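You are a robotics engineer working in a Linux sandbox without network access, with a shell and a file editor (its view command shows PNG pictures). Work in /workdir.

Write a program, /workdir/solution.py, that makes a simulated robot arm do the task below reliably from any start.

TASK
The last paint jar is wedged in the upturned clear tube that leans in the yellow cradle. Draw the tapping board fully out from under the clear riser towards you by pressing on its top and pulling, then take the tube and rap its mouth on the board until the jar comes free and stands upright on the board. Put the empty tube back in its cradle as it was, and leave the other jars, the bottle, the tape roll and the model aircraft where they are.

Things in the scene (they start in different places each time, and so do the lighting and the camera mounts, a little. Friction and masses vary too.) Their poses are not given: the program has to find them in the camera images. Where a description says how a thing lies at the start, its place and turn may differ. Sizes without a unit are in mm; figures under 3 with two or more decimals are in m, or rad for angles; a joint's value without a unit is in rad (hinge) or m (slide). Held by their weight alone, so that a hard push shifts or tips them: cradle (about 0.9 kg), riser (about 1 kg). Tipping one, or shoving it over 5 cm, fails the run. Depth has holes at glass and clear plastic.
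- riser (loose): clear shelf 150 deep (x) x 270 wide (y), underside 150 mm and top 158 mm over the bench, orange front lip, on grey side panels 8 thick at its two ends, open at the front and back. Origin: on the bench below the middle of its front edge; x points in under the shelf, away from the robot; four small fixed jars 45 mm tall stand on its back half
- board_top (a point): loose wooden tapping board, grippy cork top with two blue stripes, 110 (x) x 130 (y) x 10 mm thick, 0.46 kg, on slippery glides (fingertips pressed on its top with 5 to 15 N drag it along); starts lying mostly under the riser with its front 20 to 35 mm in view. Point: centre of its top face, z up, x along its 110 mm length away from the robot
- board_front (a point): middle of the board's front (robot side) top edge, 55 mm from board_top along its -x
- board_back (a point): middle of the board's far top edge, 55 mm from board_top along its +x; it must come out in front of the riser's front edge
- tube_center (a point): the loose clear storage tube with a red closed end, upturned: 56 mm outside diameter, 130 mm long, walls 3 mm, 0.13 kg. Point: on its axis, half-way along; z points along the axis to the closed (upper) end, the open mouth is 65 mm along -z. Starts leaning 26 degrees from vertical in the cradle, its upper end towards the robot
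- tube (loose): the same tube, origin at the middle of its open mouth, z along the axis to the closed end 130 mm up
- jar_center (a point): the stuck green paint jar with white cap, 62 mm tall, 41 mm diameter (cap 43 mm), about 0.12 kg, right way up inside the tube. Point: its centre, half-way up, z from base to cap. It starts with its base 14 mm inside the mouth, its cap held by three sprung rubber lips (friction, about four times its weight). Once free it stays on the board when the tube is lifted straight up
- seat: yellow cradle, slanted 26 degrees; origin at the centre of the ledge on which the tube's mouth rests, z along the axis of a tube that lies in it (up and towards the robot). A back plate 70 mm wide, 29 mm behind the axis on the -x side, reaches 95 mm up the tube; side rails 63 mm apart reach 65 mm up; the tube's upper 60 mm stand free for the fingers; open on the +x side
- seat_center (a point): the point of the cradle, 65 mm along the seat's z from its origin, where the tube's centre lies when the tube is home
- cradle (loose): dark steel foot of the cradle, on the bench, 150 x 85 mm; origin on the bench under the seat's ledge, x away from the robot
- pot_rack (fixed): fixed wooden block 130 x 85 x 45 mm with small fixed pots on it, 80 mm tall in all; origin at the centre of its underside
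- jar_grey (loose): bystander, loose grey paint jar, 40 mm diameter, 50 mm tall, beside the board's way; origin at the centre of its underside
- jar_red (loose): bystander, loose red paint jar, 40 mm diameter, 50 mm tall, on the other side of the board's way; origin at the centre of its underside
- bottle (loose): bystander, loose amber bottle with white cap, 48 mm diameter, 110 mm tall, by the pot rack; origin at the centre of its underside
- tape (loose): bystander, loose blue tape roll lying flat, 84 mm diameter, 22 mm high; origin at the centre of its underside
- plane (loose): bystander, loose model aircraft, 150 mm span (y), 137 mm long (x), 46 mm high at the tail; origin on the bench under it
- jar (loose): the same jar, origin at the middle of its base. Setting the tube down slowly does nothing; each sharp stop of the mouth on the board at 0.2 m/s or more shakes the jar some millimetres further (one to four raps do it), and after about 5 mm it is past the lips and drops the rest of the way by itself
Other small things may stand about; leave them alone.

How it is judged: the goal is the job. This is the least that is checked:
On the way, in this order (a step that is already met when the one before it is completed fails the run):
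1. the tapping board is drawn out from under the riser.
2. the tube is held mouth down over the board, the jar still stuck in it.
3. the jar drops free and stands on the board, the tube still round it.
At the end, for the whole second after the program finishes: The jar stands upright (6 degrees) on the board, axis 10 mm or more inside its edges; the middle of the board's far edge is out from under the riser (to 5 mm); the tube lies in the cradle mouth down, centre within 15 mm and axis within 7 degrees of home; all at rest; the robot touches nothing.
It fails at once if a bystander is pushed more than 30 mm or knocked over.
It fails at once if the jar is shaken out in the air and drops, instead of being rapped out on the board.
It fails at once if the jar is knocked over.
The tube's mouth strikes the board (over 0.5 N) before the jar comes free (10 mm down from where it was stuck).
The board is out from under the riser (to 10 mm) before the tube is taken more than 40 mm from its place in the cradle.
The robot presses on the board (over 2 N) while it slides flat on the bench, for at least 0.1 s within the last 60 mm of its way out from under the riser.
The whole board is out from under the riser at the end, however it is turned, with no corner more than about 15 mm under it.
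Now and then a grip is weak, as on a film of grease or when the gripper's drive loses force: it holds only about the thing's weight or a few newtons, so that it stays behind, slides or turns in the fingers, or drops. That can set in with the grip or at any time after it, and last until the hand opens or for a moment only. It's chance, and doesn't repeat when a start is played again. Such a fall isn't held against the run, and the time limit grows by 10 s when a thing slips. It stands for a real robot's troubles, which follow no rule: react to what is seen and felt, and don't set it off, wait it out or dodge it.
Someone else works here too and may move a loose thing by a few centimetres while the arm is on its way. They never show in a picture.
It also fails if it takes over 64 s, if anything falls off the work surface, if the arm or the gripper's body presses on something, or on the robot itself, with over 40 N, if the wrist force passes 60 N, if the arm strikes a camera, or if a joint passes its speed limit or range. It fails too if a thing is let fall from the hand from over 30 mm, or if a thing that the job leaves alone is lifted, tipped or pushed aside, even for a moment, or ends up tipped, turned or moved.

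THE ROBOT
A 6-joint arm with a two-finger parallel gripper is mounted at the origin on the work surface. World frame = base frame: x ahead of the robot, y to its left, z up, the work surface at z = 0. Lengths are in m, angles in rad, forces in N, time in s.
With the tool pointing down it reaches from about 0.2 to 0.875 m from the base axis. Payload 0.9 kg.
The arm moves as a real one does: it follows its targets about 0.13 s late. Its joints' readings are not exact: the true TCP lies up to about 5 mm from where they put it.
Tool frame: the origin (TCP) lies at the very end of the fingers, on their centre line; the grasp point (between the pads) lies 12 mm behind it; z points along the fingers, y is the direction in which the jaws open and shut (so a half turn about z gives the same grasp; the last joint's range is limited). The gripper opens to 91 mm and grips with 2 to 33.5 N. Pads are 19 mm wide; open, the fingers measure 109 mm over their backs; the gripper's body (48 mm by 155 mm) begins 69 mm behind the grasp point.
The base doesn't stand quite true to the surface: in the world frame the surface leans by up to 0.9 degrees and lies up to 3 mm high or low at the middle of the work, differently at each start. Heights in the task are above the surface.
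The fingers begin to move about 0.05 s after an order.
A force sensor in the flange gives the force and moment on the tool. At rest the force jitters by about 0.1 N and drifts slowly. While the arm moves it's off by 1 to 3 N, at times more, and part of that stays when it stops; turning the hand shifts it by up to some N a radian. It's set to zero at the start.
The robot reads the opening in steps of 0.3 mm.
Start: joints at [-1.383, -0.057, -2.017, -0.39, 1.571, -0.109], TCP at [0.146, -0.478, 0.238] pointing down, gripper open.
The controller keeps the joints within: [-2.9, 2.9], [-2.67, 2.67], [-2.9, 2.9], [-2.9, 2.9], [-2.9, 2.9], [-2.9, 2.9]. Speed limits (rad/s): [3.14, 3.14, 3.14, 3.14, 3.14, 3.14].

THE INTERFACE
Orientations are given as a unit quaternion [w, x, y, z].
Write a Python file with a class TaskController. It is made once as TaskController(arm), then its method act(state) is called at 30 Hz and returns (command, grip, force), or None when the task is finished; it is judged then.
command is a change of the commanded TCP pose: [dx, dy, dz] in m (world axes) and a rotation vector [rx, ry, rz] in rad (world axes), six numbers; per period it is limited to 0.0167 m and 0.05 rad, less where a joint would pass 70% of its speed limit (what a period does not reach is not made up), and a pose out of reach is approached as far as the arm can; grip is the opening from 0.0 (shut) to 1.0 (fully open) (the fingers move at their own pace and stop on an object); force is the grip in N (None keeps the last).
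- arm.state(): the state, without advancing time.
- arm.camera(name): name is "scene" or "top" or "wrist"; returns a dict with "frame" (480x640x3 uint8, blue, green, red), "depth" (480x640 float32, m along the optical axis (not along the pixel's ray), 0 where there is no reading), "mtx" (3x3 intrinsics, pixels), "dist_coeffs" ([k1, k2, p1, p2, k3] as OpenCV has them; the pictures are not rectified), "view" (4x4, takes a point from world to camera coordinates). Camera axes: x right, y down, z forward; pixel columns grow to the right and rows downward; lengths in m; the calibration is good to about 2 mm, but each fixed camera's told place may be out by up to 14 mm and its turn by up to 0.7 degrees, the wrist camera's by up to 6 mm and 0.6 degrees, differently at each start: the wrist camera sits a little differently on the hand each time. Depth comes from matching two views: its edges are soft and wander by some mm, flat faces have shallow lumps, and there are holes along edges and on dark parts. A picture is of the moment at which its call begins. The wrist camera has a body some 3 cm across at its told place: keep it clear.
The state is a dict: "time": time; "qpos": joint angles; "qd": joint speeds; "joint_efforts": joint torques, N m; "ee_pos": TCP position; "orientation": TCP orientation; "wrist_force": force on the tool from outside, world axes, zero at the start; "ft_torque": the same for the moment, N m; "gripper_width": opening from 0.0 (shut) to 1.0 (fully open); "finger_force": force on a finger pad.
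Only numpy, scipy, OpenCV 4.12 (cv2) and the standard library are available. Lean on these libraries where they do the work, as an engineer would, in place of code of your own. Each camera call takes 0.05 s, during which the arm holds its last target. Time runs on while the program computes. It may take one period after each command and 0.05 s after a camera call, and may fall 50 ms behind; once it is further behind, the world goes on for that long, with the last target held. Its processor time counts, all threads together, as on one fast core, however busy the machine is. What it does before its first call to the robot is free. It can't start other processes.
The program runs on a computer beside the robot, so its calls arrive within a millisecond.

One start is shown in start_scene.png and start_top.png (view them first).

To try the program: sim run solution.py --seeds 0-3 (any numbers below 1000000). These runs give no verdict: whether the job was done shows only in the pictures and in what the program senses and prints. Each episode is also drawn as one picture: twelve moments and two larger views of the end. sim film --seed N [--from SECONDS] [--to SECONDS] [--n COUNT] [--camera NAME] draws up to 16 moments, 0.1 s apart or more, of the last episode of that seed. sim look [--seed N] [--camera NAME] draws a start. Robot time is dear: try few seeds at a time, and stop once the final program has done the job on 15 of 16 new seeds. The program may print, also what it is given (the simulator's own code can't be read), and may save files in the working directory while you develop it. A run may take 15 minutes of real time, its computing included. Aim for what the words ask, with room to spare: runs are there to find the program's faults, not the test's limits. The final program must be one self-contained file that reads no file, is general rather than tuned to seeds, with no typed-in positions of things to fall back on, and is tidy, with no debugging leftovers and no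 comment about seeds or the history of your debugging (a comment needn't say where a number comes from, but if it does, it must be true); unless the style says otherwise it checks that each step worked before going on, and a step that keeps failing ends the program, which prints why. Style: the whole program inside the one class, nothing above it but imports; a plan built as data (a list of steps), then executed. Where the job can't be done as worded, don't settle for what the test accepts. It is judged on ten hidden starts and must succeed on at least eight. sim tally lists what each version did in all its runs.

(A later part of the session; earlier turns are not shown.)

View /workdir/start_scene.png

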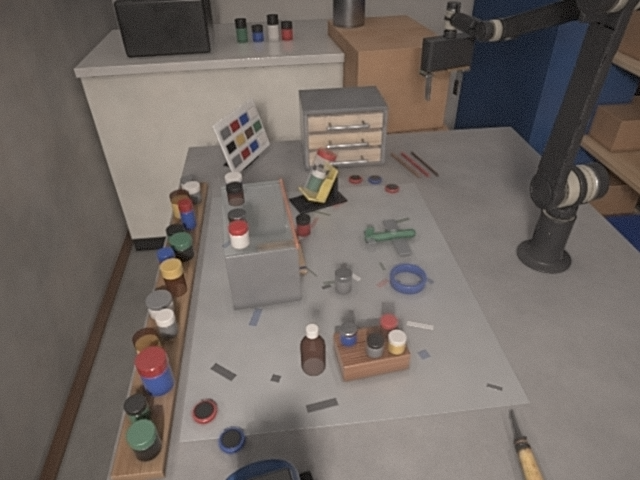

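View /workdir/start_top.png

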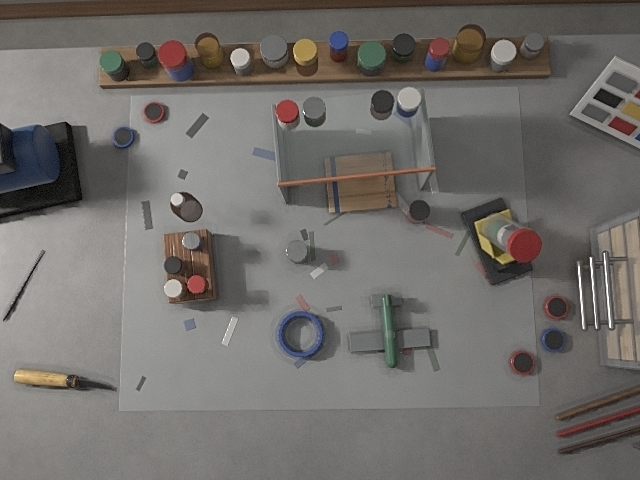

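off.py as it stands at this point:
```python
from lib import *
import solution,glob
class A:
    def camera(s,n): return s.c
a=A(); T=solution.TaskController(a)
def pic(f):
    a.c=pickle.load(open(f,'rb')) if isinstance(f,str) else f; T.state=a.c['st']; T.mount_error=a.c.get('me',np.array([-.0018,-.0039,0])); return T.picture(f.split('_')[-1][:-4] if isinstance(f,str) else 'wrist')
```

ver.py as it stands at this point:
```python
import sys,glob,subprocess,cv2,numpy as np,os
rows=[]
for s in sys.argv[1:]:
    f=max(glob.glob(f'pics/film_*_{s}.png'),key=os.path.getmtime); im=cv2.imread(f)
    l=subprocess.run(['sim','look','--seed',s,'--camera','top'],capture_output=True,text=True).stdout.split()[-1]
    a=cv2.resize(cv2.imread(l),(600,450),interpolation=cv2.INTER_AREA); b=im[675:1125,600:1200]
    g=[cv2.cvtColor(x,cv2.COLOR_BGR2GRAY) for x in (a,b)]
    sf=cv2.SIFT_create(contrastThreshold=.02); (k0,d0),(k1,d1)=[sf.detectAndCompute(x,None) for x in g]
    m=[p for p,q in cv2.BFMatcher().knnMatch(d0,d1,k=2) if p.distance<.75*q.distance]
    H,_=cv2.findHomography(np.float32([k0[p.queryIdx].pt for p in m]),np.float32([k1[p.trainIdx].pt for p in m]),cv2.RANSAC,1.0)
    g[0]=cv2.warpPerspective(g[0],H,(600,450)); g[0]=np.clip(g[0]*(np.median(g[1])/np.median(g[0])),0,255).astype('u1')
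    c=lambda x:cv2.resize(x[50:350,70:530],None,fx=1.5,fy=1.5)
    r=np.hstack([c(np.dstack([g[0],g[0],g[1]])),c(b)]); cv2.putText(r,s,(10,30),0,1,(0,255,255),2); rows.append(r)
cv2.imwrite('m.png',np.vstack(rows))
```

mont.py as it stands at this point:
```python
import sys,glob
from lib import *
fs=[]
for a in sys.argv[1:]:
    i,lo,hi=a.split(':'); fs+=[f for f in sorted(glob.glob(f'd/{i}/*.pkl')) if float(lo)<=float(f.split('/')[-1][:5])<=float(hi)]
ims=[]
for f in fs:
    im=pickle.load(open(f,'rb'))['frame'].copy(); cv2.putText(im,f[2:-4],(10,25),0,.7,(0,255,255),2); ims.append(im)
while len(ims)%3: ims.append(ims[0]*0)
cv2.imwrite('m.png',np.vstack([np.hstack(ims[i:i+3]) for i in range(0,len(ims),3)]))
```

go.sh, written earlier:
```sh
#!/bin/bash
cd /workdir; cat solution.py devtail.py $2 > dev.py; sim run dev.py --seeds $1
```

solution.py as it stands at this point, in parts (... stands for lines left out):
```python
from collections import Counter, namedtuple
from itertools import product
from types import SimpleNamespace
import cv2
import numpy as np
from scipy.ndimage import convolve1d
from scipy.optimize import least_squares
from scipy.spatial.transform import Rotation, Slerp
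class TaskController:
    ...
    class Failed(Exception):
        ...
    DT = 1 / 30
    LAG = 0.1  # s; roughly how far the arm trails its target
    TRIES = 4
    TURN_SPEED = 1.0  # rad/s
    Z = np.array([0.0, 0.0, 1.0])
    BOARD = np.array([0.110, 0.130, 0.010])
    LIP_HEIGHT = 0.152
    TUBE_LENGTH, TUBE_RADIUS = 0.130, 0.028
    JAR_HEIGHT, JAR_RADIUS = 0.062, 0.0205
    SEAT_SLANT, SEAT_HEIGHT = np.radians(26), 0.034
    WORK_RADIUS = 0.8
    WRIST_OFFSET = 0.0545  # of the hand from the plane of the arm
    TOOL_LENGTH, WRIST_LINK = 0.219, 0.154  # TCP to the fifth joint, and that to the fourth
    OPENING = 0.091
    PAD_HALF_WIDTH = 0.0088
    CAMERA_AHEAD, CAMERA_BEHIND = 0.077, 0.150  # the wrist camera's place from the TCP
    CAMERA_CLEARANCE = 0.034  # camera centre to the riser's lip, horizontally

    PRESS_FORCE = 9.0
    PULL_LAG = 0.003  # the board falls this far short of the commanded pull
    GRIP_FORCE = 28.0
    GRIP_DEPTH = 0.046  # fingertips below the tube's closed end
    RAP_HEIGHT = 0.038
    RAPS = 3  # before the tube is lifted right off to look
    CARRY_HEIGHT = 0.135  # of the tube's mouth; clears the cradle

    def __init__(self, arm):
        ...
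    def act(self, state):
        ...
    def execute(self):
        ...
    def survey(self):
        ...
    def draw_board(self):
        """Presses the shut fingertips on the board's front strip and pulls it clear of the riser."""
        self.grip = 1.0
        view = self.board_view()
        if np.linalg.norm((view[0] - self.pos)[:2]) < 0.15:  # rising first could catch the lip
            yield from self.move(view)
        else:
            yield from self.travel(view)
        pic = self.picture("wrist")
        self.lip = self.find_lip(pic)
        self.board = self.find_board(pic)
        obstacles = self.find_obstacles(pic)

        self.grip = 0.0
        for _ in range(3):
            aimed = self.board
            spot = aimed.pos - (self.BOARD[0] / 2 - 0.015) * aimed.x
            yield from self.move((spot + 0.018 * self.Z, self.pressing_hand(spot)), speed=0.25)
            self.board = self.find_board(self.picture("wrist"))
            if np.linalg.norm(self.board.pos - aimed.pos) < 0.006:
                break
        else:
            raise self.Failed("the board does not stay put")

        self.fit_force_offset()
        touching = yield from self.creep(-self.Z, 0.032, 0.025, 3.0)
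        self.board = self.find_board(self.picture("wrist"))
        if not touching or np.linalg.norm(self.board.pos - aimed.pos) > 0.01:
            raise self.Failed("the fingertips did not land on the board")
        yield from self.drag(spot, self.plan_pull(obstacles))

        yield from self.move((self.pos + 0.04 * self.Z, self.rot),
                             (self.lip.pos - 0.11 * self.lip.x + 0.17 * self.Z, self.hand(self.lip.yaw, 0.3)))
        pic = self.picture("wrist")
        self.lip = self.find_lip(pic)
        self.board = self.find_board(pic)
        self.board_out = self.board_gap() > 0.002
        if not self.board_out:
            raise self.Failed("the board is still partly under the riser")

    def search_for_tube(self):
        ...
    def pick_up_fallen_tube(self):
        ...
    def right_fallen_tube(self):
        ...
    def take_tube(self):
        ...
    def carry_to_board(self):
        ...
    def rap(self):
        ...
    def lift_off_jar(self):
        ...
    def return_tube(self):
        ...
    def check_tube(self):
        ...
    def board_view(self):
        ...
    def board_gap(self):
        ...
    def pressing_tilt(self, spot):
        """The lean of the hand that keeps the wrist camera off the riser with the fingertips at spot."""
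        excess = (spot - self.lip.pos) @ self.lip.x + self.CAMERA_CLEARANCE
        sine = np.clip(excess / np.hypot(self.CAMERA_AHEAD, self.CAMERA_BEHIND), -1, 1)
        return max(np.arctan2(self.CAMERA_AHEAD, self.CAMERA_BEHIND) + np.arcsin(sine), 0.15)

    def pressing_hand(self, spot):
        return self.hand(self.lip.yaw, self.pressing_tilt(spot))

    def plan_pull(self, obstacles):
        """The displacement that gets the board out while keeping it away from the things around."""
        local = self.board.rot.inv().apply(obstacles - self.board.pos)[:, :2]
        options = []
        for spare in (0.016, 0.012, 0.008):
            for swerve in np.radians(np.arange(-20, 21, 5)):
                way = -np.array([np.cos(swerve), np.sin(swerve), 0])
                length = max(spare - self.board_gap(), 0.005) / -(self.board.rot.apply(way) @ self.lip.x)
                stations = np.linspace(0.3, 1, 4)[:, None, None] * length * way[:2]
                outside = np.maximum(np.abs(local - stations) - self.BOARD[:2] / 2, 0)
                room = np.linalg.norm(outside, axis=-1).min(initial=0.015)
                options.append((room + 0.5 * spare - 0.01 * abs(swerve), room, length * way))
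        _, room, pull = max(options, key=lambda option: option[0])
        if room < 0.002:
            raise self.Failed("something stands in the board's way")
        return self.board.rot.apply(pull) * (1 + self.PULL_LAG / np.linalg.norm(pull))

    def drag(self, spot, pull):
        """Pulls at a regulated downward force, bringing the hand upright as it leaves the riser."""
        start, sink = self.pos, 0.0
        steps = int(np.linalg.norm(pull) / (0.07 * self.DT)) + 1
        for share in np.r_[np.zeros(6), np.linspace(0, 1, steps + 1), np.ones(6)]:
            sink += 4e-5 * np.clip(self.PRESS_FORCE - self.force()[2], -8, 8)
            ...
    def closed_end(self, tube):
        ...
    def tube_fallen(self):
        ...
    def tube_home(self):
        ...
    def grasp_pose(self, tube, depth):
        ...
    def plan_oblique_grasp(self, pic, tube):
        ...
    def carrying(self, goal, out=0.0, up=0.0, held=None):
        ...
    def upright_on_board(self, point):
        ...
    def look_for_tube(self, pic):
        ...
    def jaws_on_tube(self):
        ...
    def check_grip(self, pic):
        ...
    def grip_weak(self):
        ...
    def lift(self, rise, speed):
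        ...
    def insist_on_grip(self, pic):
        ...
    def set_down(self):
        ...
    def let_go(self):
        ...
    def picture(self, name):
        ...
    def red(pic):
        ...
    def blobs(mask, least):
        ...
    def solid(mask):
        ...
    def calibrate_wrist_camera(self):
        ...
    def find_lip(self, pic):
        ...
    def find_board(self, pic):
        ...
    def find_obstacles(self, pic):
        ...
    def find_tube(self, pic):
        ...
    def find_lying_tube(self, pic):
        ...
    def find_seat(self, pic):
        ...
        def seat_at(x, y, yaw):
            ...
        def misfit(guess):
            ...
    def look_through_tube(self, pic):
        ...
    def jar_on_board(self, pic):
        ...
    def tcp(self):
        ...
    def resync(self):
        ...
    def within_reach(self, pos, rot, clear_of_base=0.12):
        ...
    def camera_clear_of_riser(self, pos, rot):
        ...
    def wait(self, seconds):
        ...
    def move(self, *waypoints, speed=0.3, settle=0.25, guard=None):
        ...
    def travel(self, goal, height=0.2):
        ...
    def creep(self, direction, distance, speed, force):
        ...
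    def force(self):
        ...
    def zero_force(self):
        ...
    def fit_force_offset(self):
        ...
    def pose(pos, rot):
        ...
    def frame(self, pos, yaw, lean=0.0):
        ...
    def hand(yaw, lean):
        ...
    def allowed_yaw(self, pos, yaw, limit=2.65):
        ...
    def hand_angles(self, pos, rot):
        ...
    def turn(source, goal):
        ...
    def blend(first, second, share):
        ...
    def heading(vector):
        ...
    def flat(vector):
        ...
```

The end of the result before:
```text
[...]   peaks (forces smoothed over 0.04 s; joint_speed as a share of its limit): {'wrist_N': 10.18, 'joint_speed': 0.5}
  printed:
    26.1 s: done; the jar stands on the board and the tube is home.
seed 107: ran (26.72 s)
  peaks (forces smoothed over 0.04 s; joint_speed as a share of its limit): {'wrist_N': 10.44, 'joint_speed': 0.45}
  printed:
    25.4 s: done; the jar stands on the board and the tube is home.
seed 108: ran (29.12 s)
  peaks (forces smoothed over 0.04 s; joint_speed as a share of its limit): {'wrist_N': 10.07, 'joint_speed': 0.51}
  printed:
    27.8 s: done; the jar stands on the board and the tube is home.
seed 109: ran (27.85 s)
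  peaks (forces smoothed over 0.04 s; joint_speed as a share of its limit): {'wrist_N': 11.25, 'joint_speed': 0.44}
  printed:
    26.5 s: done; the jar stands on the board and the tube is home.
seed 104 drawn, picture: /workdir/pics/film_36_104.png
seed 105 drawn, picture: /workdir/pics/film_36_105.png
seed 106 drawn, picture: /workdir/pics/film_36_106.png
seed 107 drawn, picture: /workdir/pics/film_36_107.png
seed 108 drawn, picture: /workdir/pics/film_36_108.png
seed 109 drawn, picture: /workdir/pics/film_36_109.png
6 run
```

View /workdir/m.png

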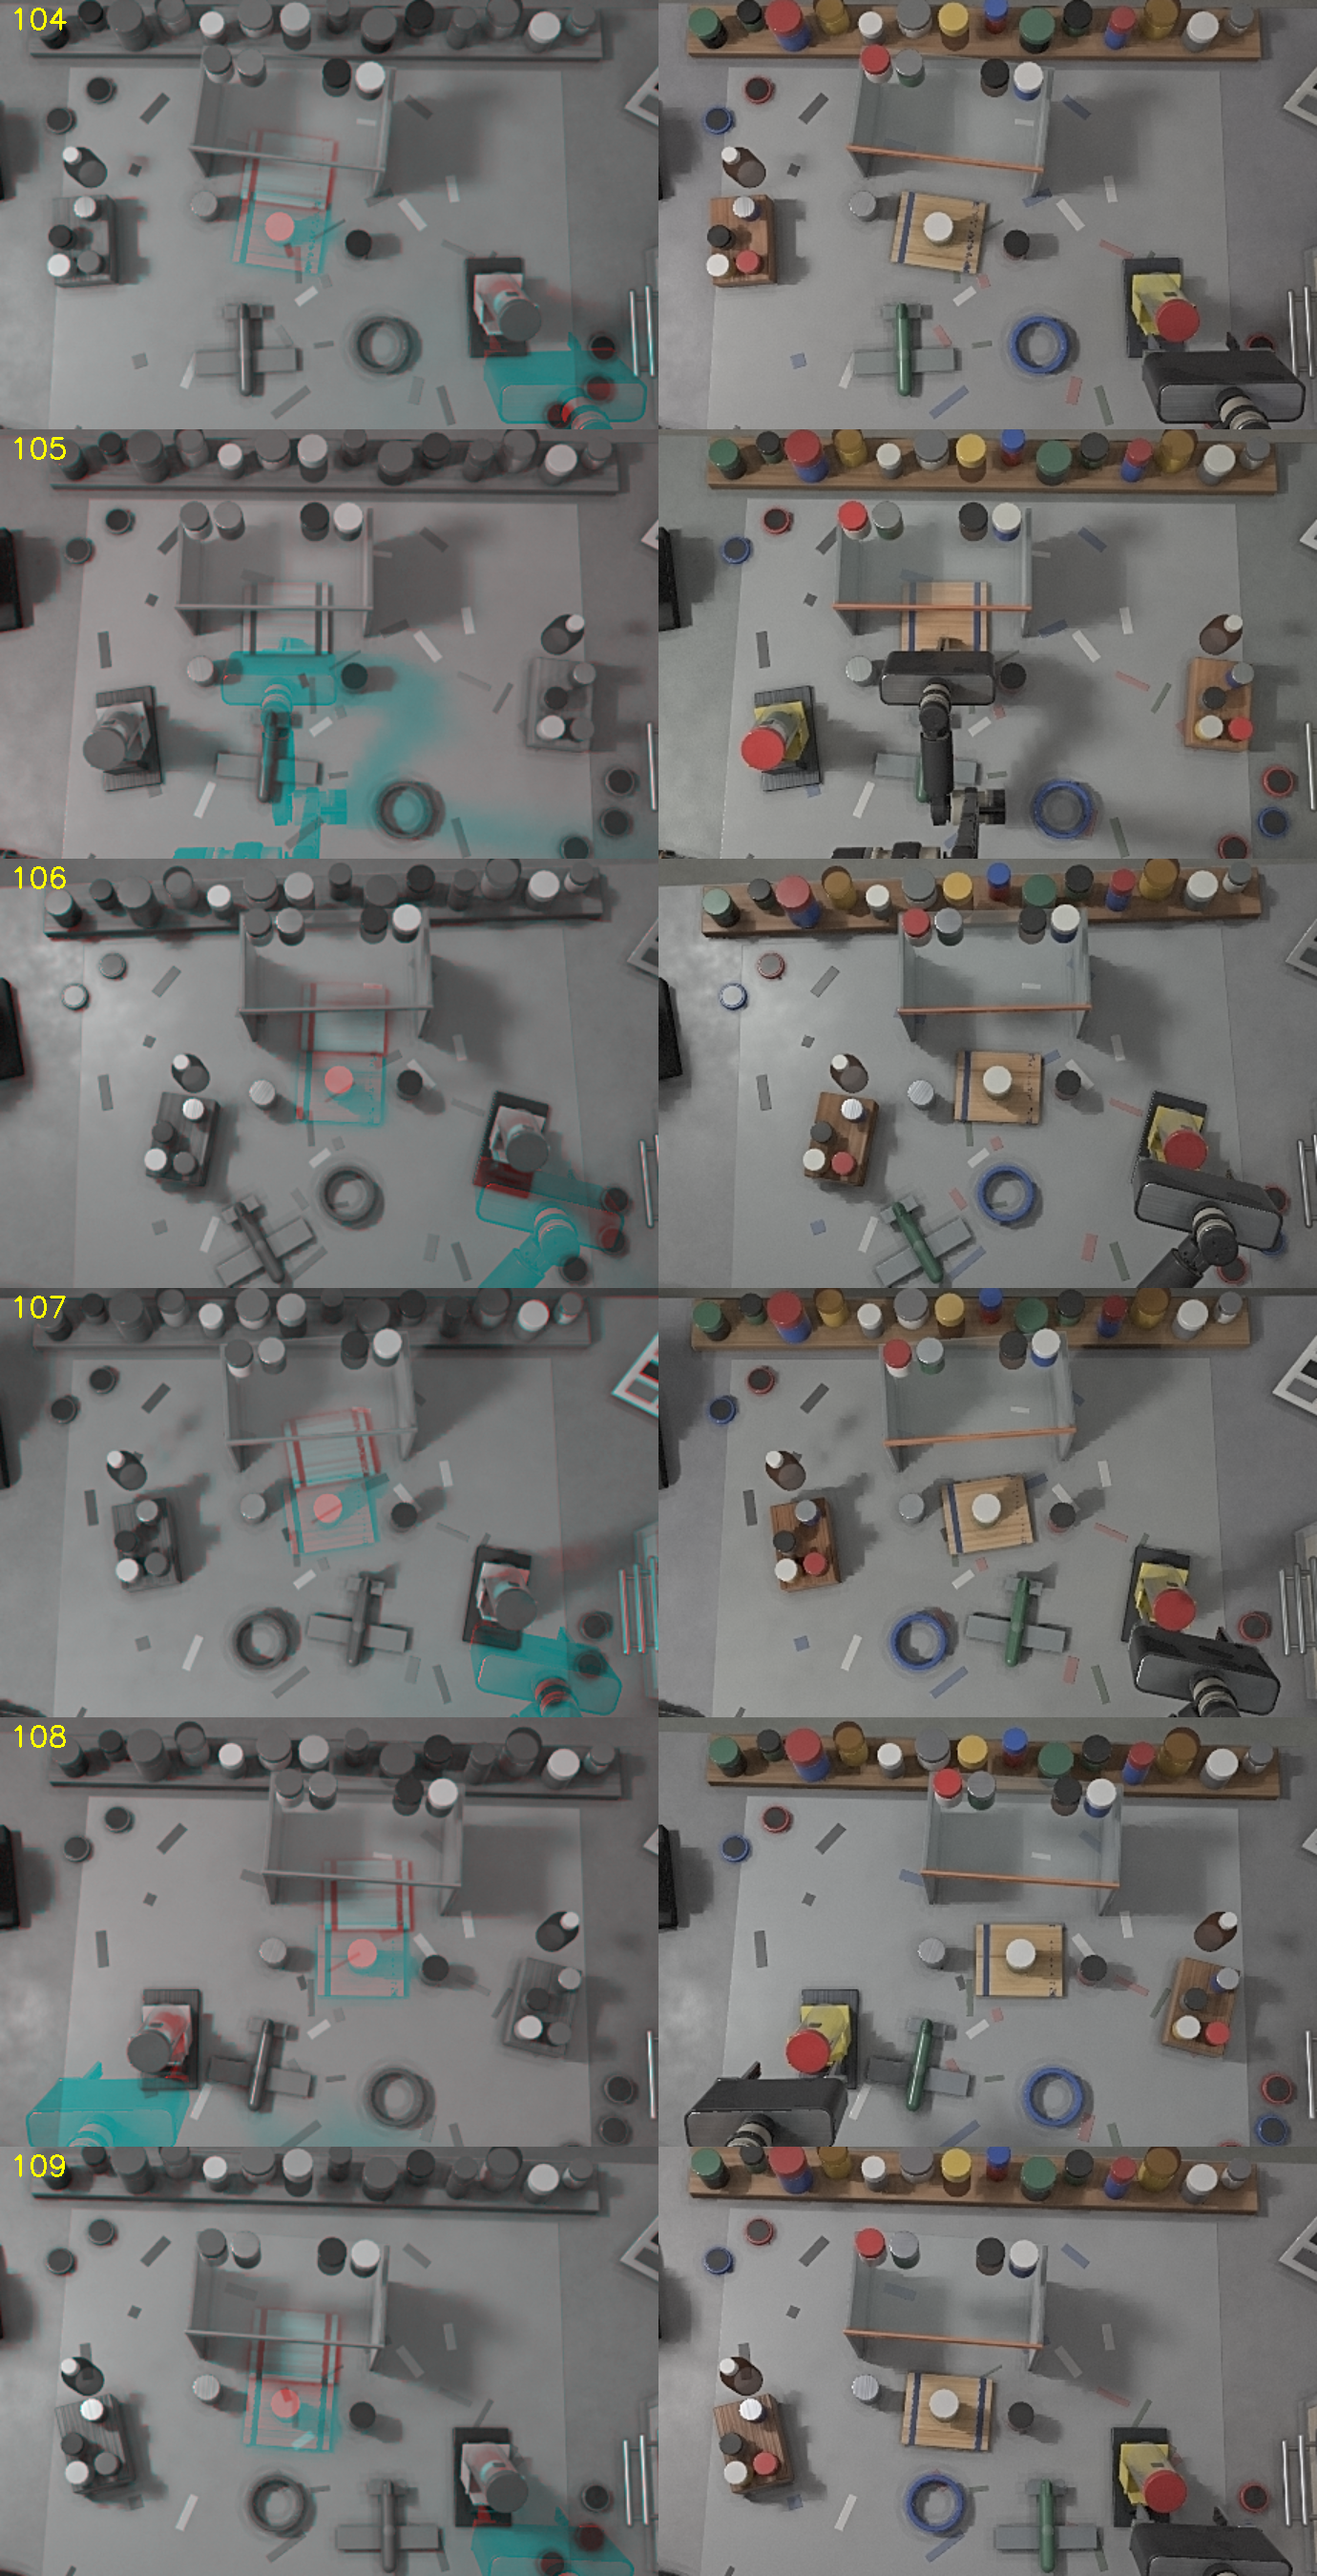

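```bash
cd /workdir; cat > stop.py <<'E'

Dev=TaskController
class TaskController(Dev):
    TRIES=1
E
./go.sh 105 stop.py; cat > a3.py <<'E'
from off import *
d=glob.glob('d/[0-9]*')[0]; fs=sorted(glob.glob(d+'/*wrist.pkl')); P=pic(fs[1]); T.lip=T.find_lip(P); T.board=T.find_board(P)
print(T.board_gap(),T.board.yaw-T.lip.yaw, T.lip.rot.inv().apply(T.board.pos-T.lip.pos))
m=P.valid&(P.height>.005)&(P.height<.18); X=T.lip.rot.inv().apply(P.points[m]-T.lip.pos)*1000; H=P.height[m]*1000
so=T.solid(P.valid & (P.height > 0.007) & (P.height < 0.09))[m]
im=np.full((1000,2000,3),255,'u1')
for k in range(-250,151,10): 
    cv2.line(im,(0,300-3*k),(1100,300-3*k),(230,230,230) if k else (255,0,0)); cv2.line(im,(1800+3*k,0),(1800+3*k,1000),(230,230,230) if k else (255,0,0))
for k in range(0,180,10): cv2.line(im,(1100,900-3*k),(2000,900-3*k),(230,230,230))
col=cv2.applyColorMap(np.clip(H*4,0,255).astype('u1'),cv2.COLORMAP_TURBO)[:,0]
for x,h,c,s in zip(X,H,col,so):
    cv2.circle(im,(int(550-3*x[1]),int(300-3*x[0])),1 if s else 0,tuple(map(int,c)))
    if abs(x[1])<70 : cv2.circle(im,(int(1800+3*x[0]),int(900-3*h)),0,(0,0,0) if s else (0,0,255))
im[:480,1100:1740]=a.c['frame']
cv2.imwrite('m.png',im)
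E
python3 a3.py
```

View /workdir/m.png

```text
seed 105: ran (6.2 s)
  peaks (forces smoothed over 0.04 s; joint_speed as a share of its limit): {'wrist_N': 5.23, 'joint_speed': 0.38}
  printed:
    0.00 >> survey
    ID 46750
    0.00 mount [2.1886 5.1874 0.    ]
    0.00 tube [500.4 323.1  33.4] [-0.444 -0.077  0.893]
    2.47 >> draw board
    2.47 board [642.2  71.   18.1] 0.016 gap -82.1
    3.82 board [641.6  70.8  16.7] 0.016 gap -81.5
    4.80 board [642.   71.   16.6] 0.018 gap -82.0
    4.8 s: 'draw board' failed: something stands in the board's way
    Stopping: 'draw board' failed 1 times.
seed 105 drawn, picture: /workdir/pics/film_37_105.png
1 run
-0.08214640955588699 0.007889409837209415 [ 0.0266 -0.0153  0.0181]
```

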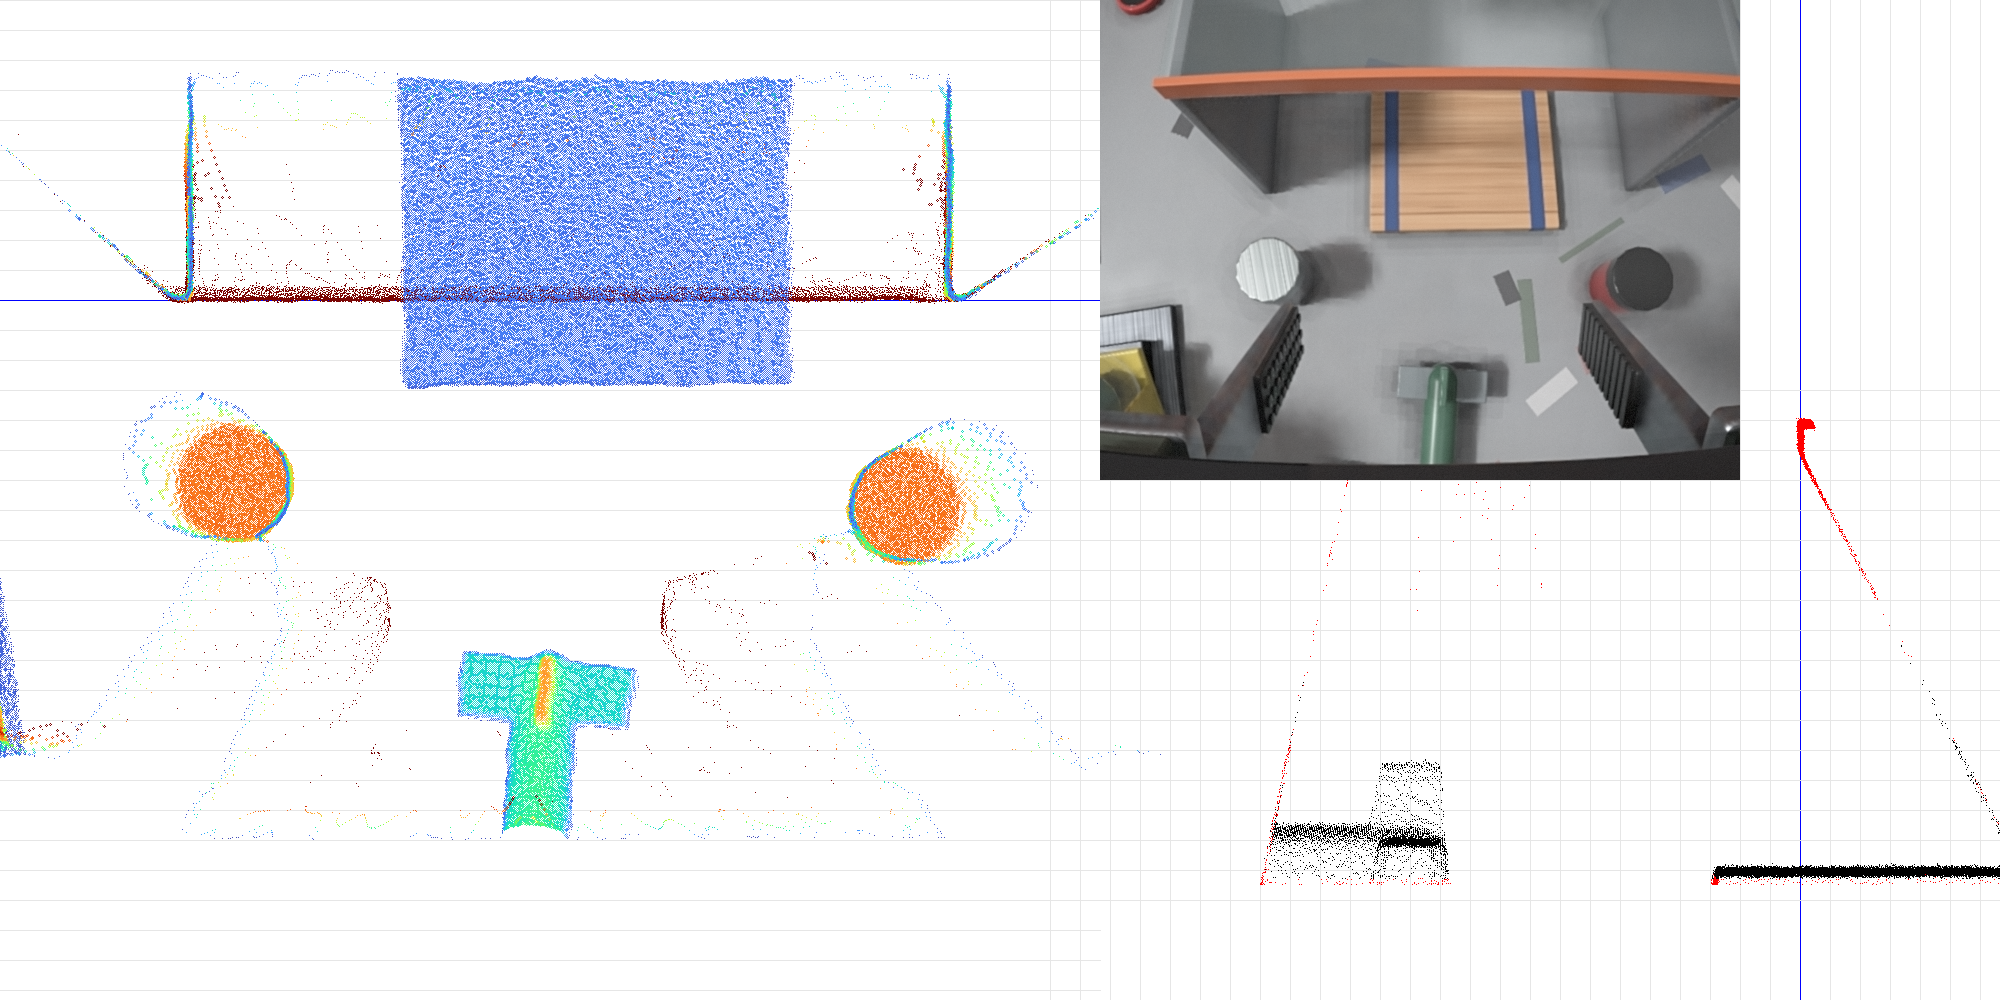

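```bash
cd /workdir; cat > edit9.py <<'E'
exec(open('ed.py').read())
fn('plan_pull','''
    def plan_pull(self, obstacles):
        """The displacement that gets the board out, sharing the room there is between riser and bystanders."""
        local = self.board.rot.inv().apply(obstacles - self.board.pos)[:, :2]
        under = -self.board_gap()
        options = []
        for spare, swerve in product((0.016, 0.012, 0.009, 0.007, 0.005, 0.003, 0.001), np.radians(range(-20, 21, 5))):
            way = -np.array([np.cos(swerve), np.sin(swerve), 0])
            length = max(under + spare, 0.002) / -(self.board.rot.apply(way) @ self.lip.x)
            stations = np.linspace(0.3, 1, 4)[:, None, None] * length * way[:2]
            outside = np.maximum(np.abs(local - stations) - self.BOARD[:2] / 2, 0)
            room = np.linalg.norm(outside, axis=-1).min(initial=0.016)
            if room > 0:
                options.append((min(room, spare + 0.001) - 0.005 * abs(swerve), (length + self.PULL_LAG) * way))
        if not options:
            raise self.Failed("something stands in the board's way")
        return self.board.rot.apply(max(options, key=lambda option: option[0])[1])
''')
rep("np.arcsin(sine), 0.15)","np.arcsin(sine), 0.05)")
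rep("(self.pos + 0.04 * self.Z, self.rot),\n                             (self.lip","(self.pos + 0.055 * self.Z, self.rot),\n                             (self.lip")
rep("self.board_gap() > 0.002","self.board_gap() > 0")
rep("PULL_LAG = 0.003","PULL_LAG = 0.002")
save()
E
python3 edit9.py; awk 'length>120' solution.py; python3 -c "
from off import *
import time
d=glob.glob('d/[0-9]*')[0]; fs=sorted(glob.glob(d+'/*wrist.pkl')); P=pic(fs[1]); T.lip=T.find_lip(P); T.board=T.find_board(P); o=T.find_obstacles(P); t=time.process_time(); print(len(o),T.plan_pull(o),time.process_time()-t)"; ./go.sh 105 | head -24; python3 ver.py 105; python3 -c "
import cv2;i=cv2.imread('m.png');cv2.imwrite('m2.png',cv2.resize(i,None,fx=1.4,fy=1.4))"; python3 mont.py 46750:7:9 46750:14.5:15.6
```

View /workdir/m2.png

View /workdir/m.png

```text
2984 [-0.0871 -0.0014 -0.    ] 0.005528953000000003
seed 105: ran (26.3 s)
  peaks (forces smoothed over 0.04 s; joint_speed as a share of its limit): {'wrist_N': 10.34, 'joint_speed': 0.48}
  printed:
    0.00 >> survey
    ID 46750
    0.00 mount [2.1886 5.1874 0.    ]
    0.00 tube [500.4 323.1  33.4] [-0.444 -0.077  0.893]
    2.47 >> draw board
    2.47 board [642.2  71.   18.1] 0.016 gap -82.1
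    3.82 board [641.6  70.8  16.7] 0.016 gap -81.5
    4.80 board [642.   71.   16.6] 0.018 gap -82.0
    4.80 pull [-87.   -1.5  -0.1] room 1.3
    6.55 drag F [ 5.   7.1 10.5]
    7.72 board [557.   68.5  18.2] 0.015 gap 3.7
    7.72 >> take tube
    9.20 tube [479.3 307.1  42.1] [-0.432 -0.075  0.899]
    10.02 tube [479.1 307.   41.8] [-0.432 -0.074  0.899]
    11.70 held [  0.3   0.2 -45.9] [ 0. -0.] 28.0
    12.45 >> carry to board
    14.75 held [  2.6   0.  -45.8] [-0.002 -0.001] 28.0
    14.75 board [558.4  68.7  18.2] 0.026 gap 1.5
    15.73 >> rap
    15.73 jar stuck
    16.53 held [  0.4  -0.2 -47.6] [-0.003 -0.012] 28.0
```

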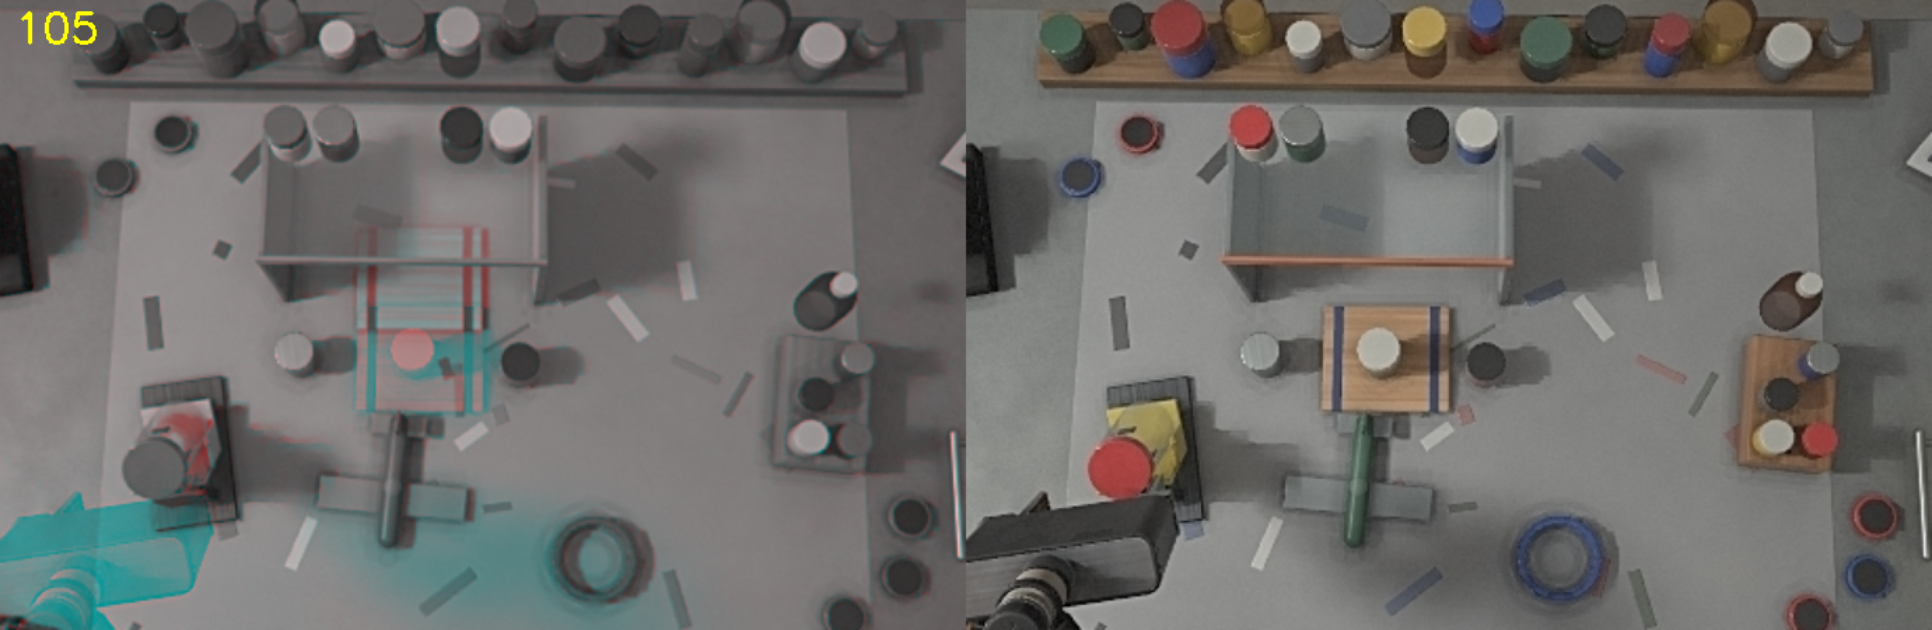

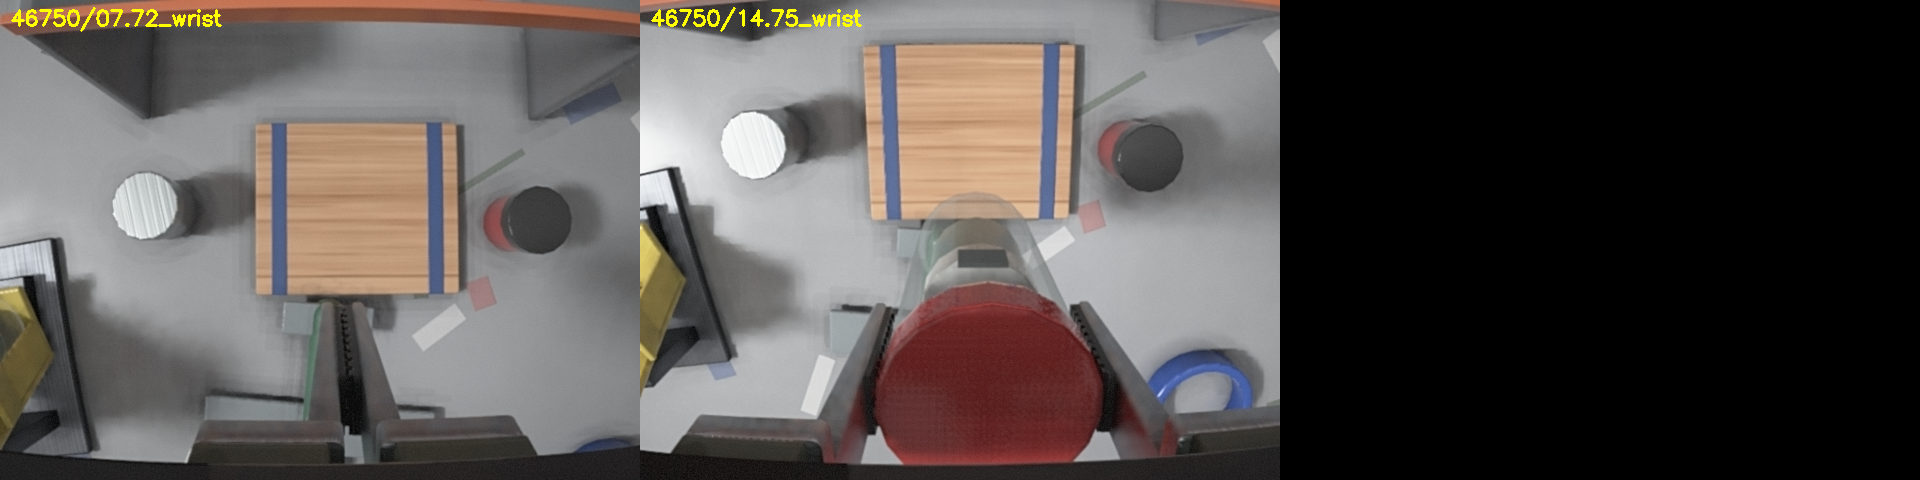

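```bash
cd /workdir; md5sum solution.py; sed -i "s/^cv2.imwrite.*/rows=[cv2.resize(r,None,fx=.72,fy=.72,interpolation=cv2.INTER_AREA) for r in rows]; cv2.imwrite('m.png',np.vstack([np.hstack(rows[i:i+2]) for i in range(0,len(rows),2)]))/" ver.py; sim run solution.py --seeds 200-207 | grep -v drawn; python3 ver.py $(seq 200 207)
```

View /workdir/m.png

```text
9591e85f1d716448898a42599ce4f2e3  solution.py
seed 200: ran (27.08 s)
  peaks (forces smoothed over 0.04 s; joint_speed as a share of its limit): {'wrist_N': 10.62, 'joint_speed': 0.49}
  printed:
    25.7 s: done; the jar stands on the board and the tube is home.
seed 201: ran (26.45 s)
  peaks (forces smoothed over 0.04 s; joint_speed as a share of its limit): {'wrist_N': 9.27, 'joint_speed': 0.48}
  printed:
    25.1 s: done; the jar stands on the board and the tube is home.
seed 202: ran (27.25 s)
  peaks (forces smoothed over 0.04 s; joint_speed as a share of its limit): {'wrist_N': 10.05, 'joint_speed': 0.39}
  printed:
    25.9 s: done; the jar stands on the board and the tube is home.
seed 203: ran (27.45 s)
  peaks (forces smoothed over 0.04 s; joint_speed as a share of its limit): {'wrist_N': 9.74, 'joint_speed': 0.45}
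  printed:
    26.1 s: done; the jar stands on the board and the tube is home.
seed 204: ran (26.98 s)
  peaks (forces smoothed over 0.04 s; joint_speed as a share of its limit): {'wrist_N': 10.12, 'joint_speed': 0.41}
  printed:
    25.6 s: done; the jar stands on the board and the tube is home.
seed 205: ran (29.35 s)
  peaks (forces smoothed over 0.04 s; joint_speed as a share of its limit): {'wrist_N': 12.22, 'joint_speed': 0.5}
  printed:
    28.0 s: done; the jar stands on the board and the tube is home.
seed 206: ran (26.38 s)
  peaks (forces smoothed over 0.04 s; joint_speed as a share of its limit): {'wrist_N': 9.73, 'joint_speed': 0.55}
  printed:
    25.0 s: done; the jar stands on the board and the tube is home.
seed 207: ran (2.6 s)
  peaks (forces smoothed over 0.04 s; joint_speed as a share of its limit): {'wrist_N': 0.12, 'joint_speed': 0.0}
  printed:
    0.0 s: 'survey' failed: the tube's red end is not in view
    0.4 s: 'survey' failed: the tube's red end is not in view
    0.8 s: 'survey' failed: the tube's red end is not in view
    1.2 s: 'survey' failed: the tube's red end is not in view
    Stopping: 'survey' failed 4 times.
8 run
```

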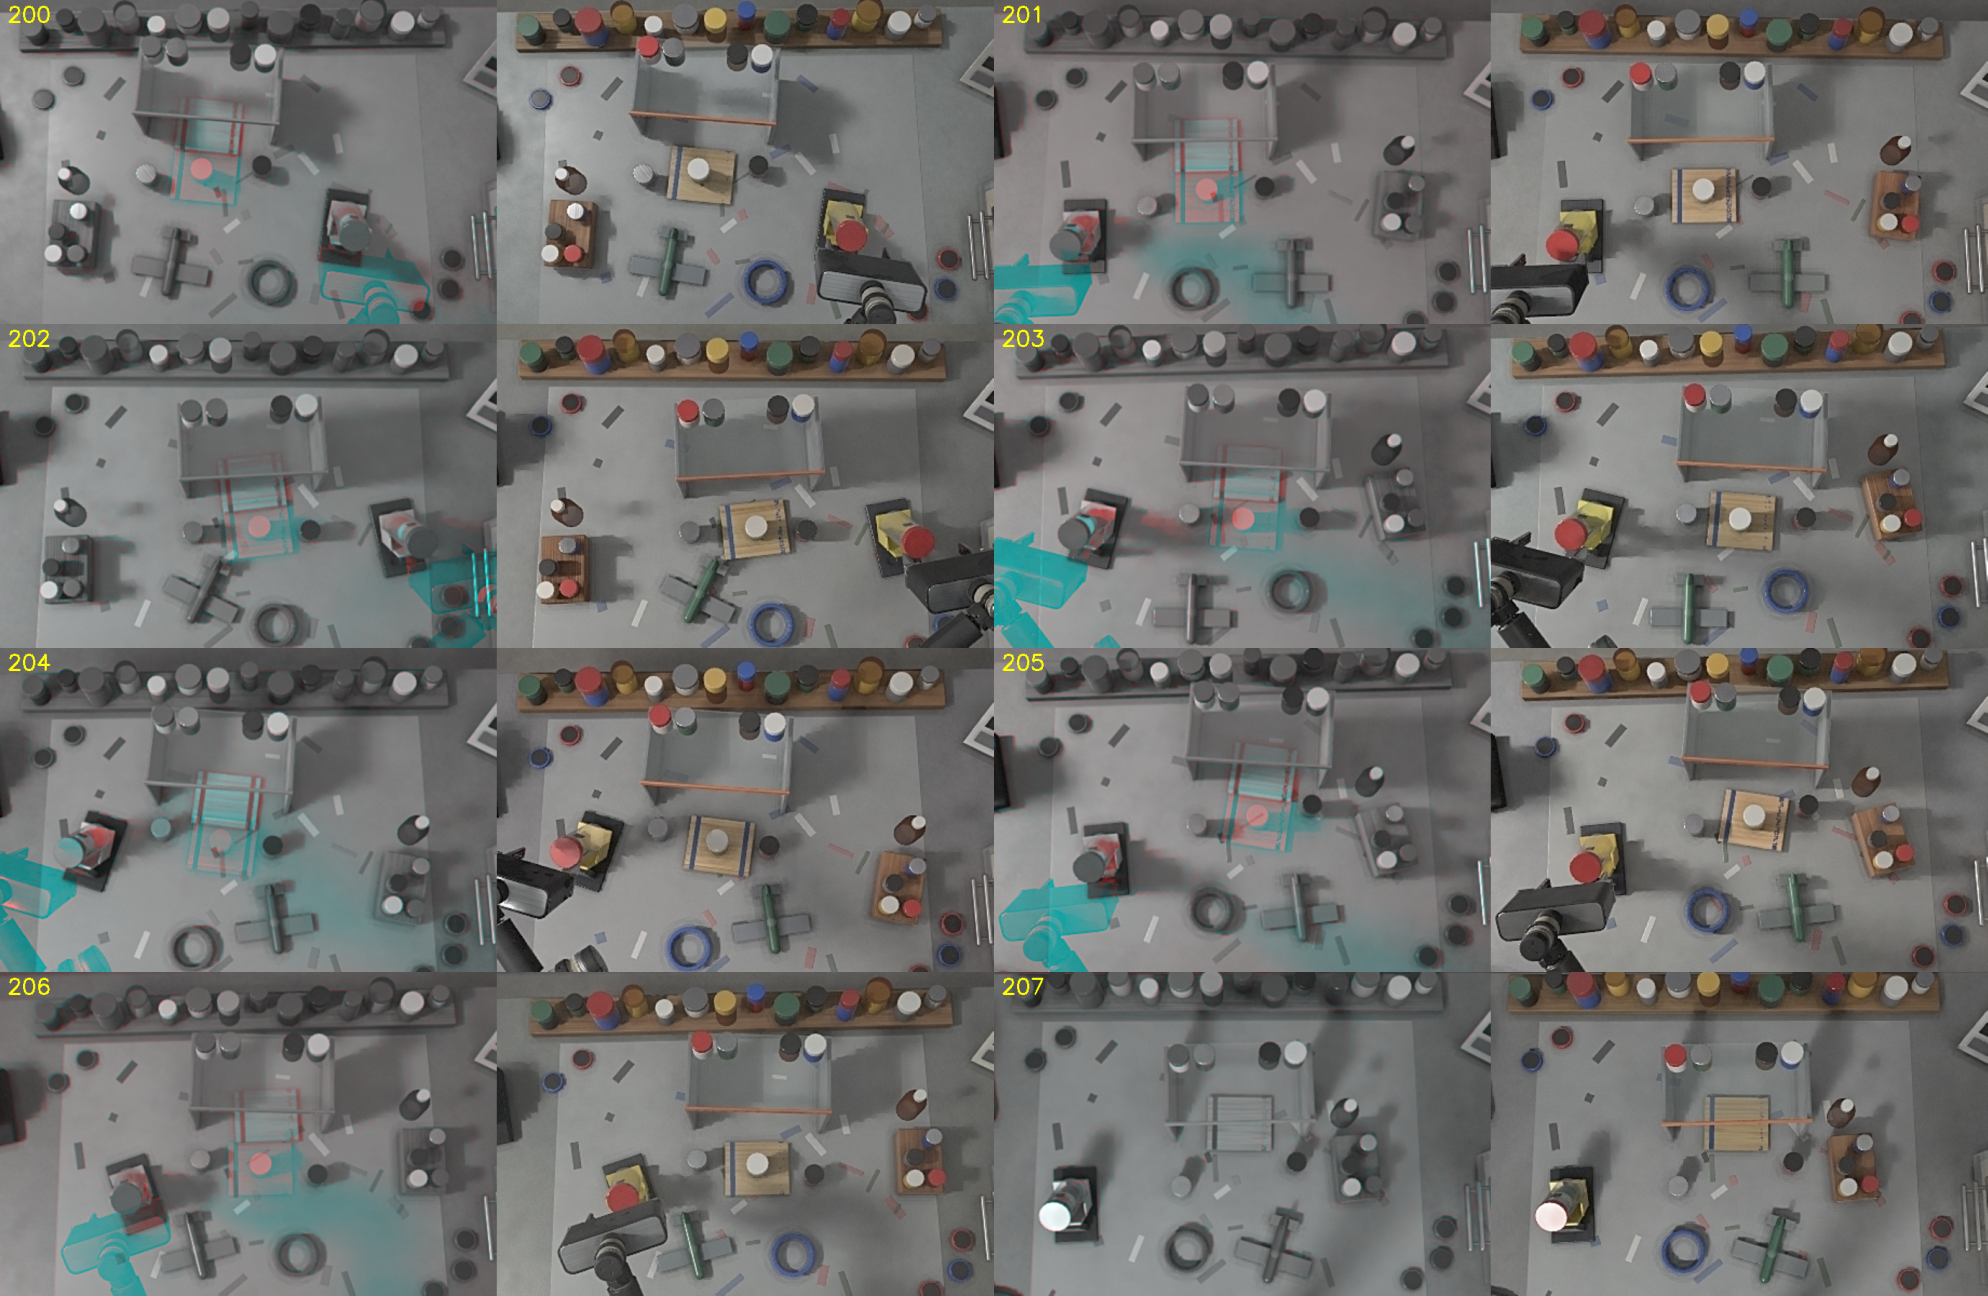

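```bash
cd /workdir; rm -rf d/[0-9]*; ./go.sh 207 stop.py | head -8; python3 -c "
from off import *
f=sorted(glob.glob('d/[0-9]*/*top.pkl'))[0]; P=pic(f); c=a.c
m=P.valid&(P.height>.125)&(P.points[...,1]>.2)&(P.points[...,0]<.55)&(P.points[...,0]>.3)
print(m.sum(),np.percentile(P.bgr[m],[5,50,95],axis=0),np.percentile(P.sat[m],[5,50,95]))
L=T.find_lip(P); m=P.valid&(abs(P.height-.152)<.025)&(abs((P.points-L.pos)@L.x)<.01)&(abs((P.points-L.pos)@L.y)<.13); print(m.sum(),np.percentile(P.bgr[m],[5,50,95],axis=0),np.percentile(P.sat[m],[5,25,50,95]),np.percentile(P.hue[m],[5,50,95]))
cv2.imwrite('m.png',cv2.resize(np.hstack([c['frame'][60:360,100:480],hmap(c)[60:360,100:480]]),None,fx=2.5,fy=2.5))"
```

View /workdir/m.png

```text
seed 207: ran (1.45 s)
  peaks (forces smoothed over 0.04 s; joint_speed as a share of its limit): {'wrist_N': 0.12, 'joint_speed': 0.0}
  printed:
    0.00 >> survey
    ID 46490
    0.00 mount [ 5.2392 -3.5511  0.    ]
    0.0 s: 'survey' failed: the tube's red end is not in view
    Stopping: 'survey' failed 1 times.
856 [[ 40.    41.75  72.  ]
 [223.   226.   242.  ]
 [244.25 246.25 255.  ]] [  9.    21.   110.25]
482 [[ 73.05  96.   124.  ]
 [ 89.   110.   149.  ]
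 [102.   124.   166.  ]] [ 78.    93.25 102.5  121.95] [ 9. 10. 13.]
```

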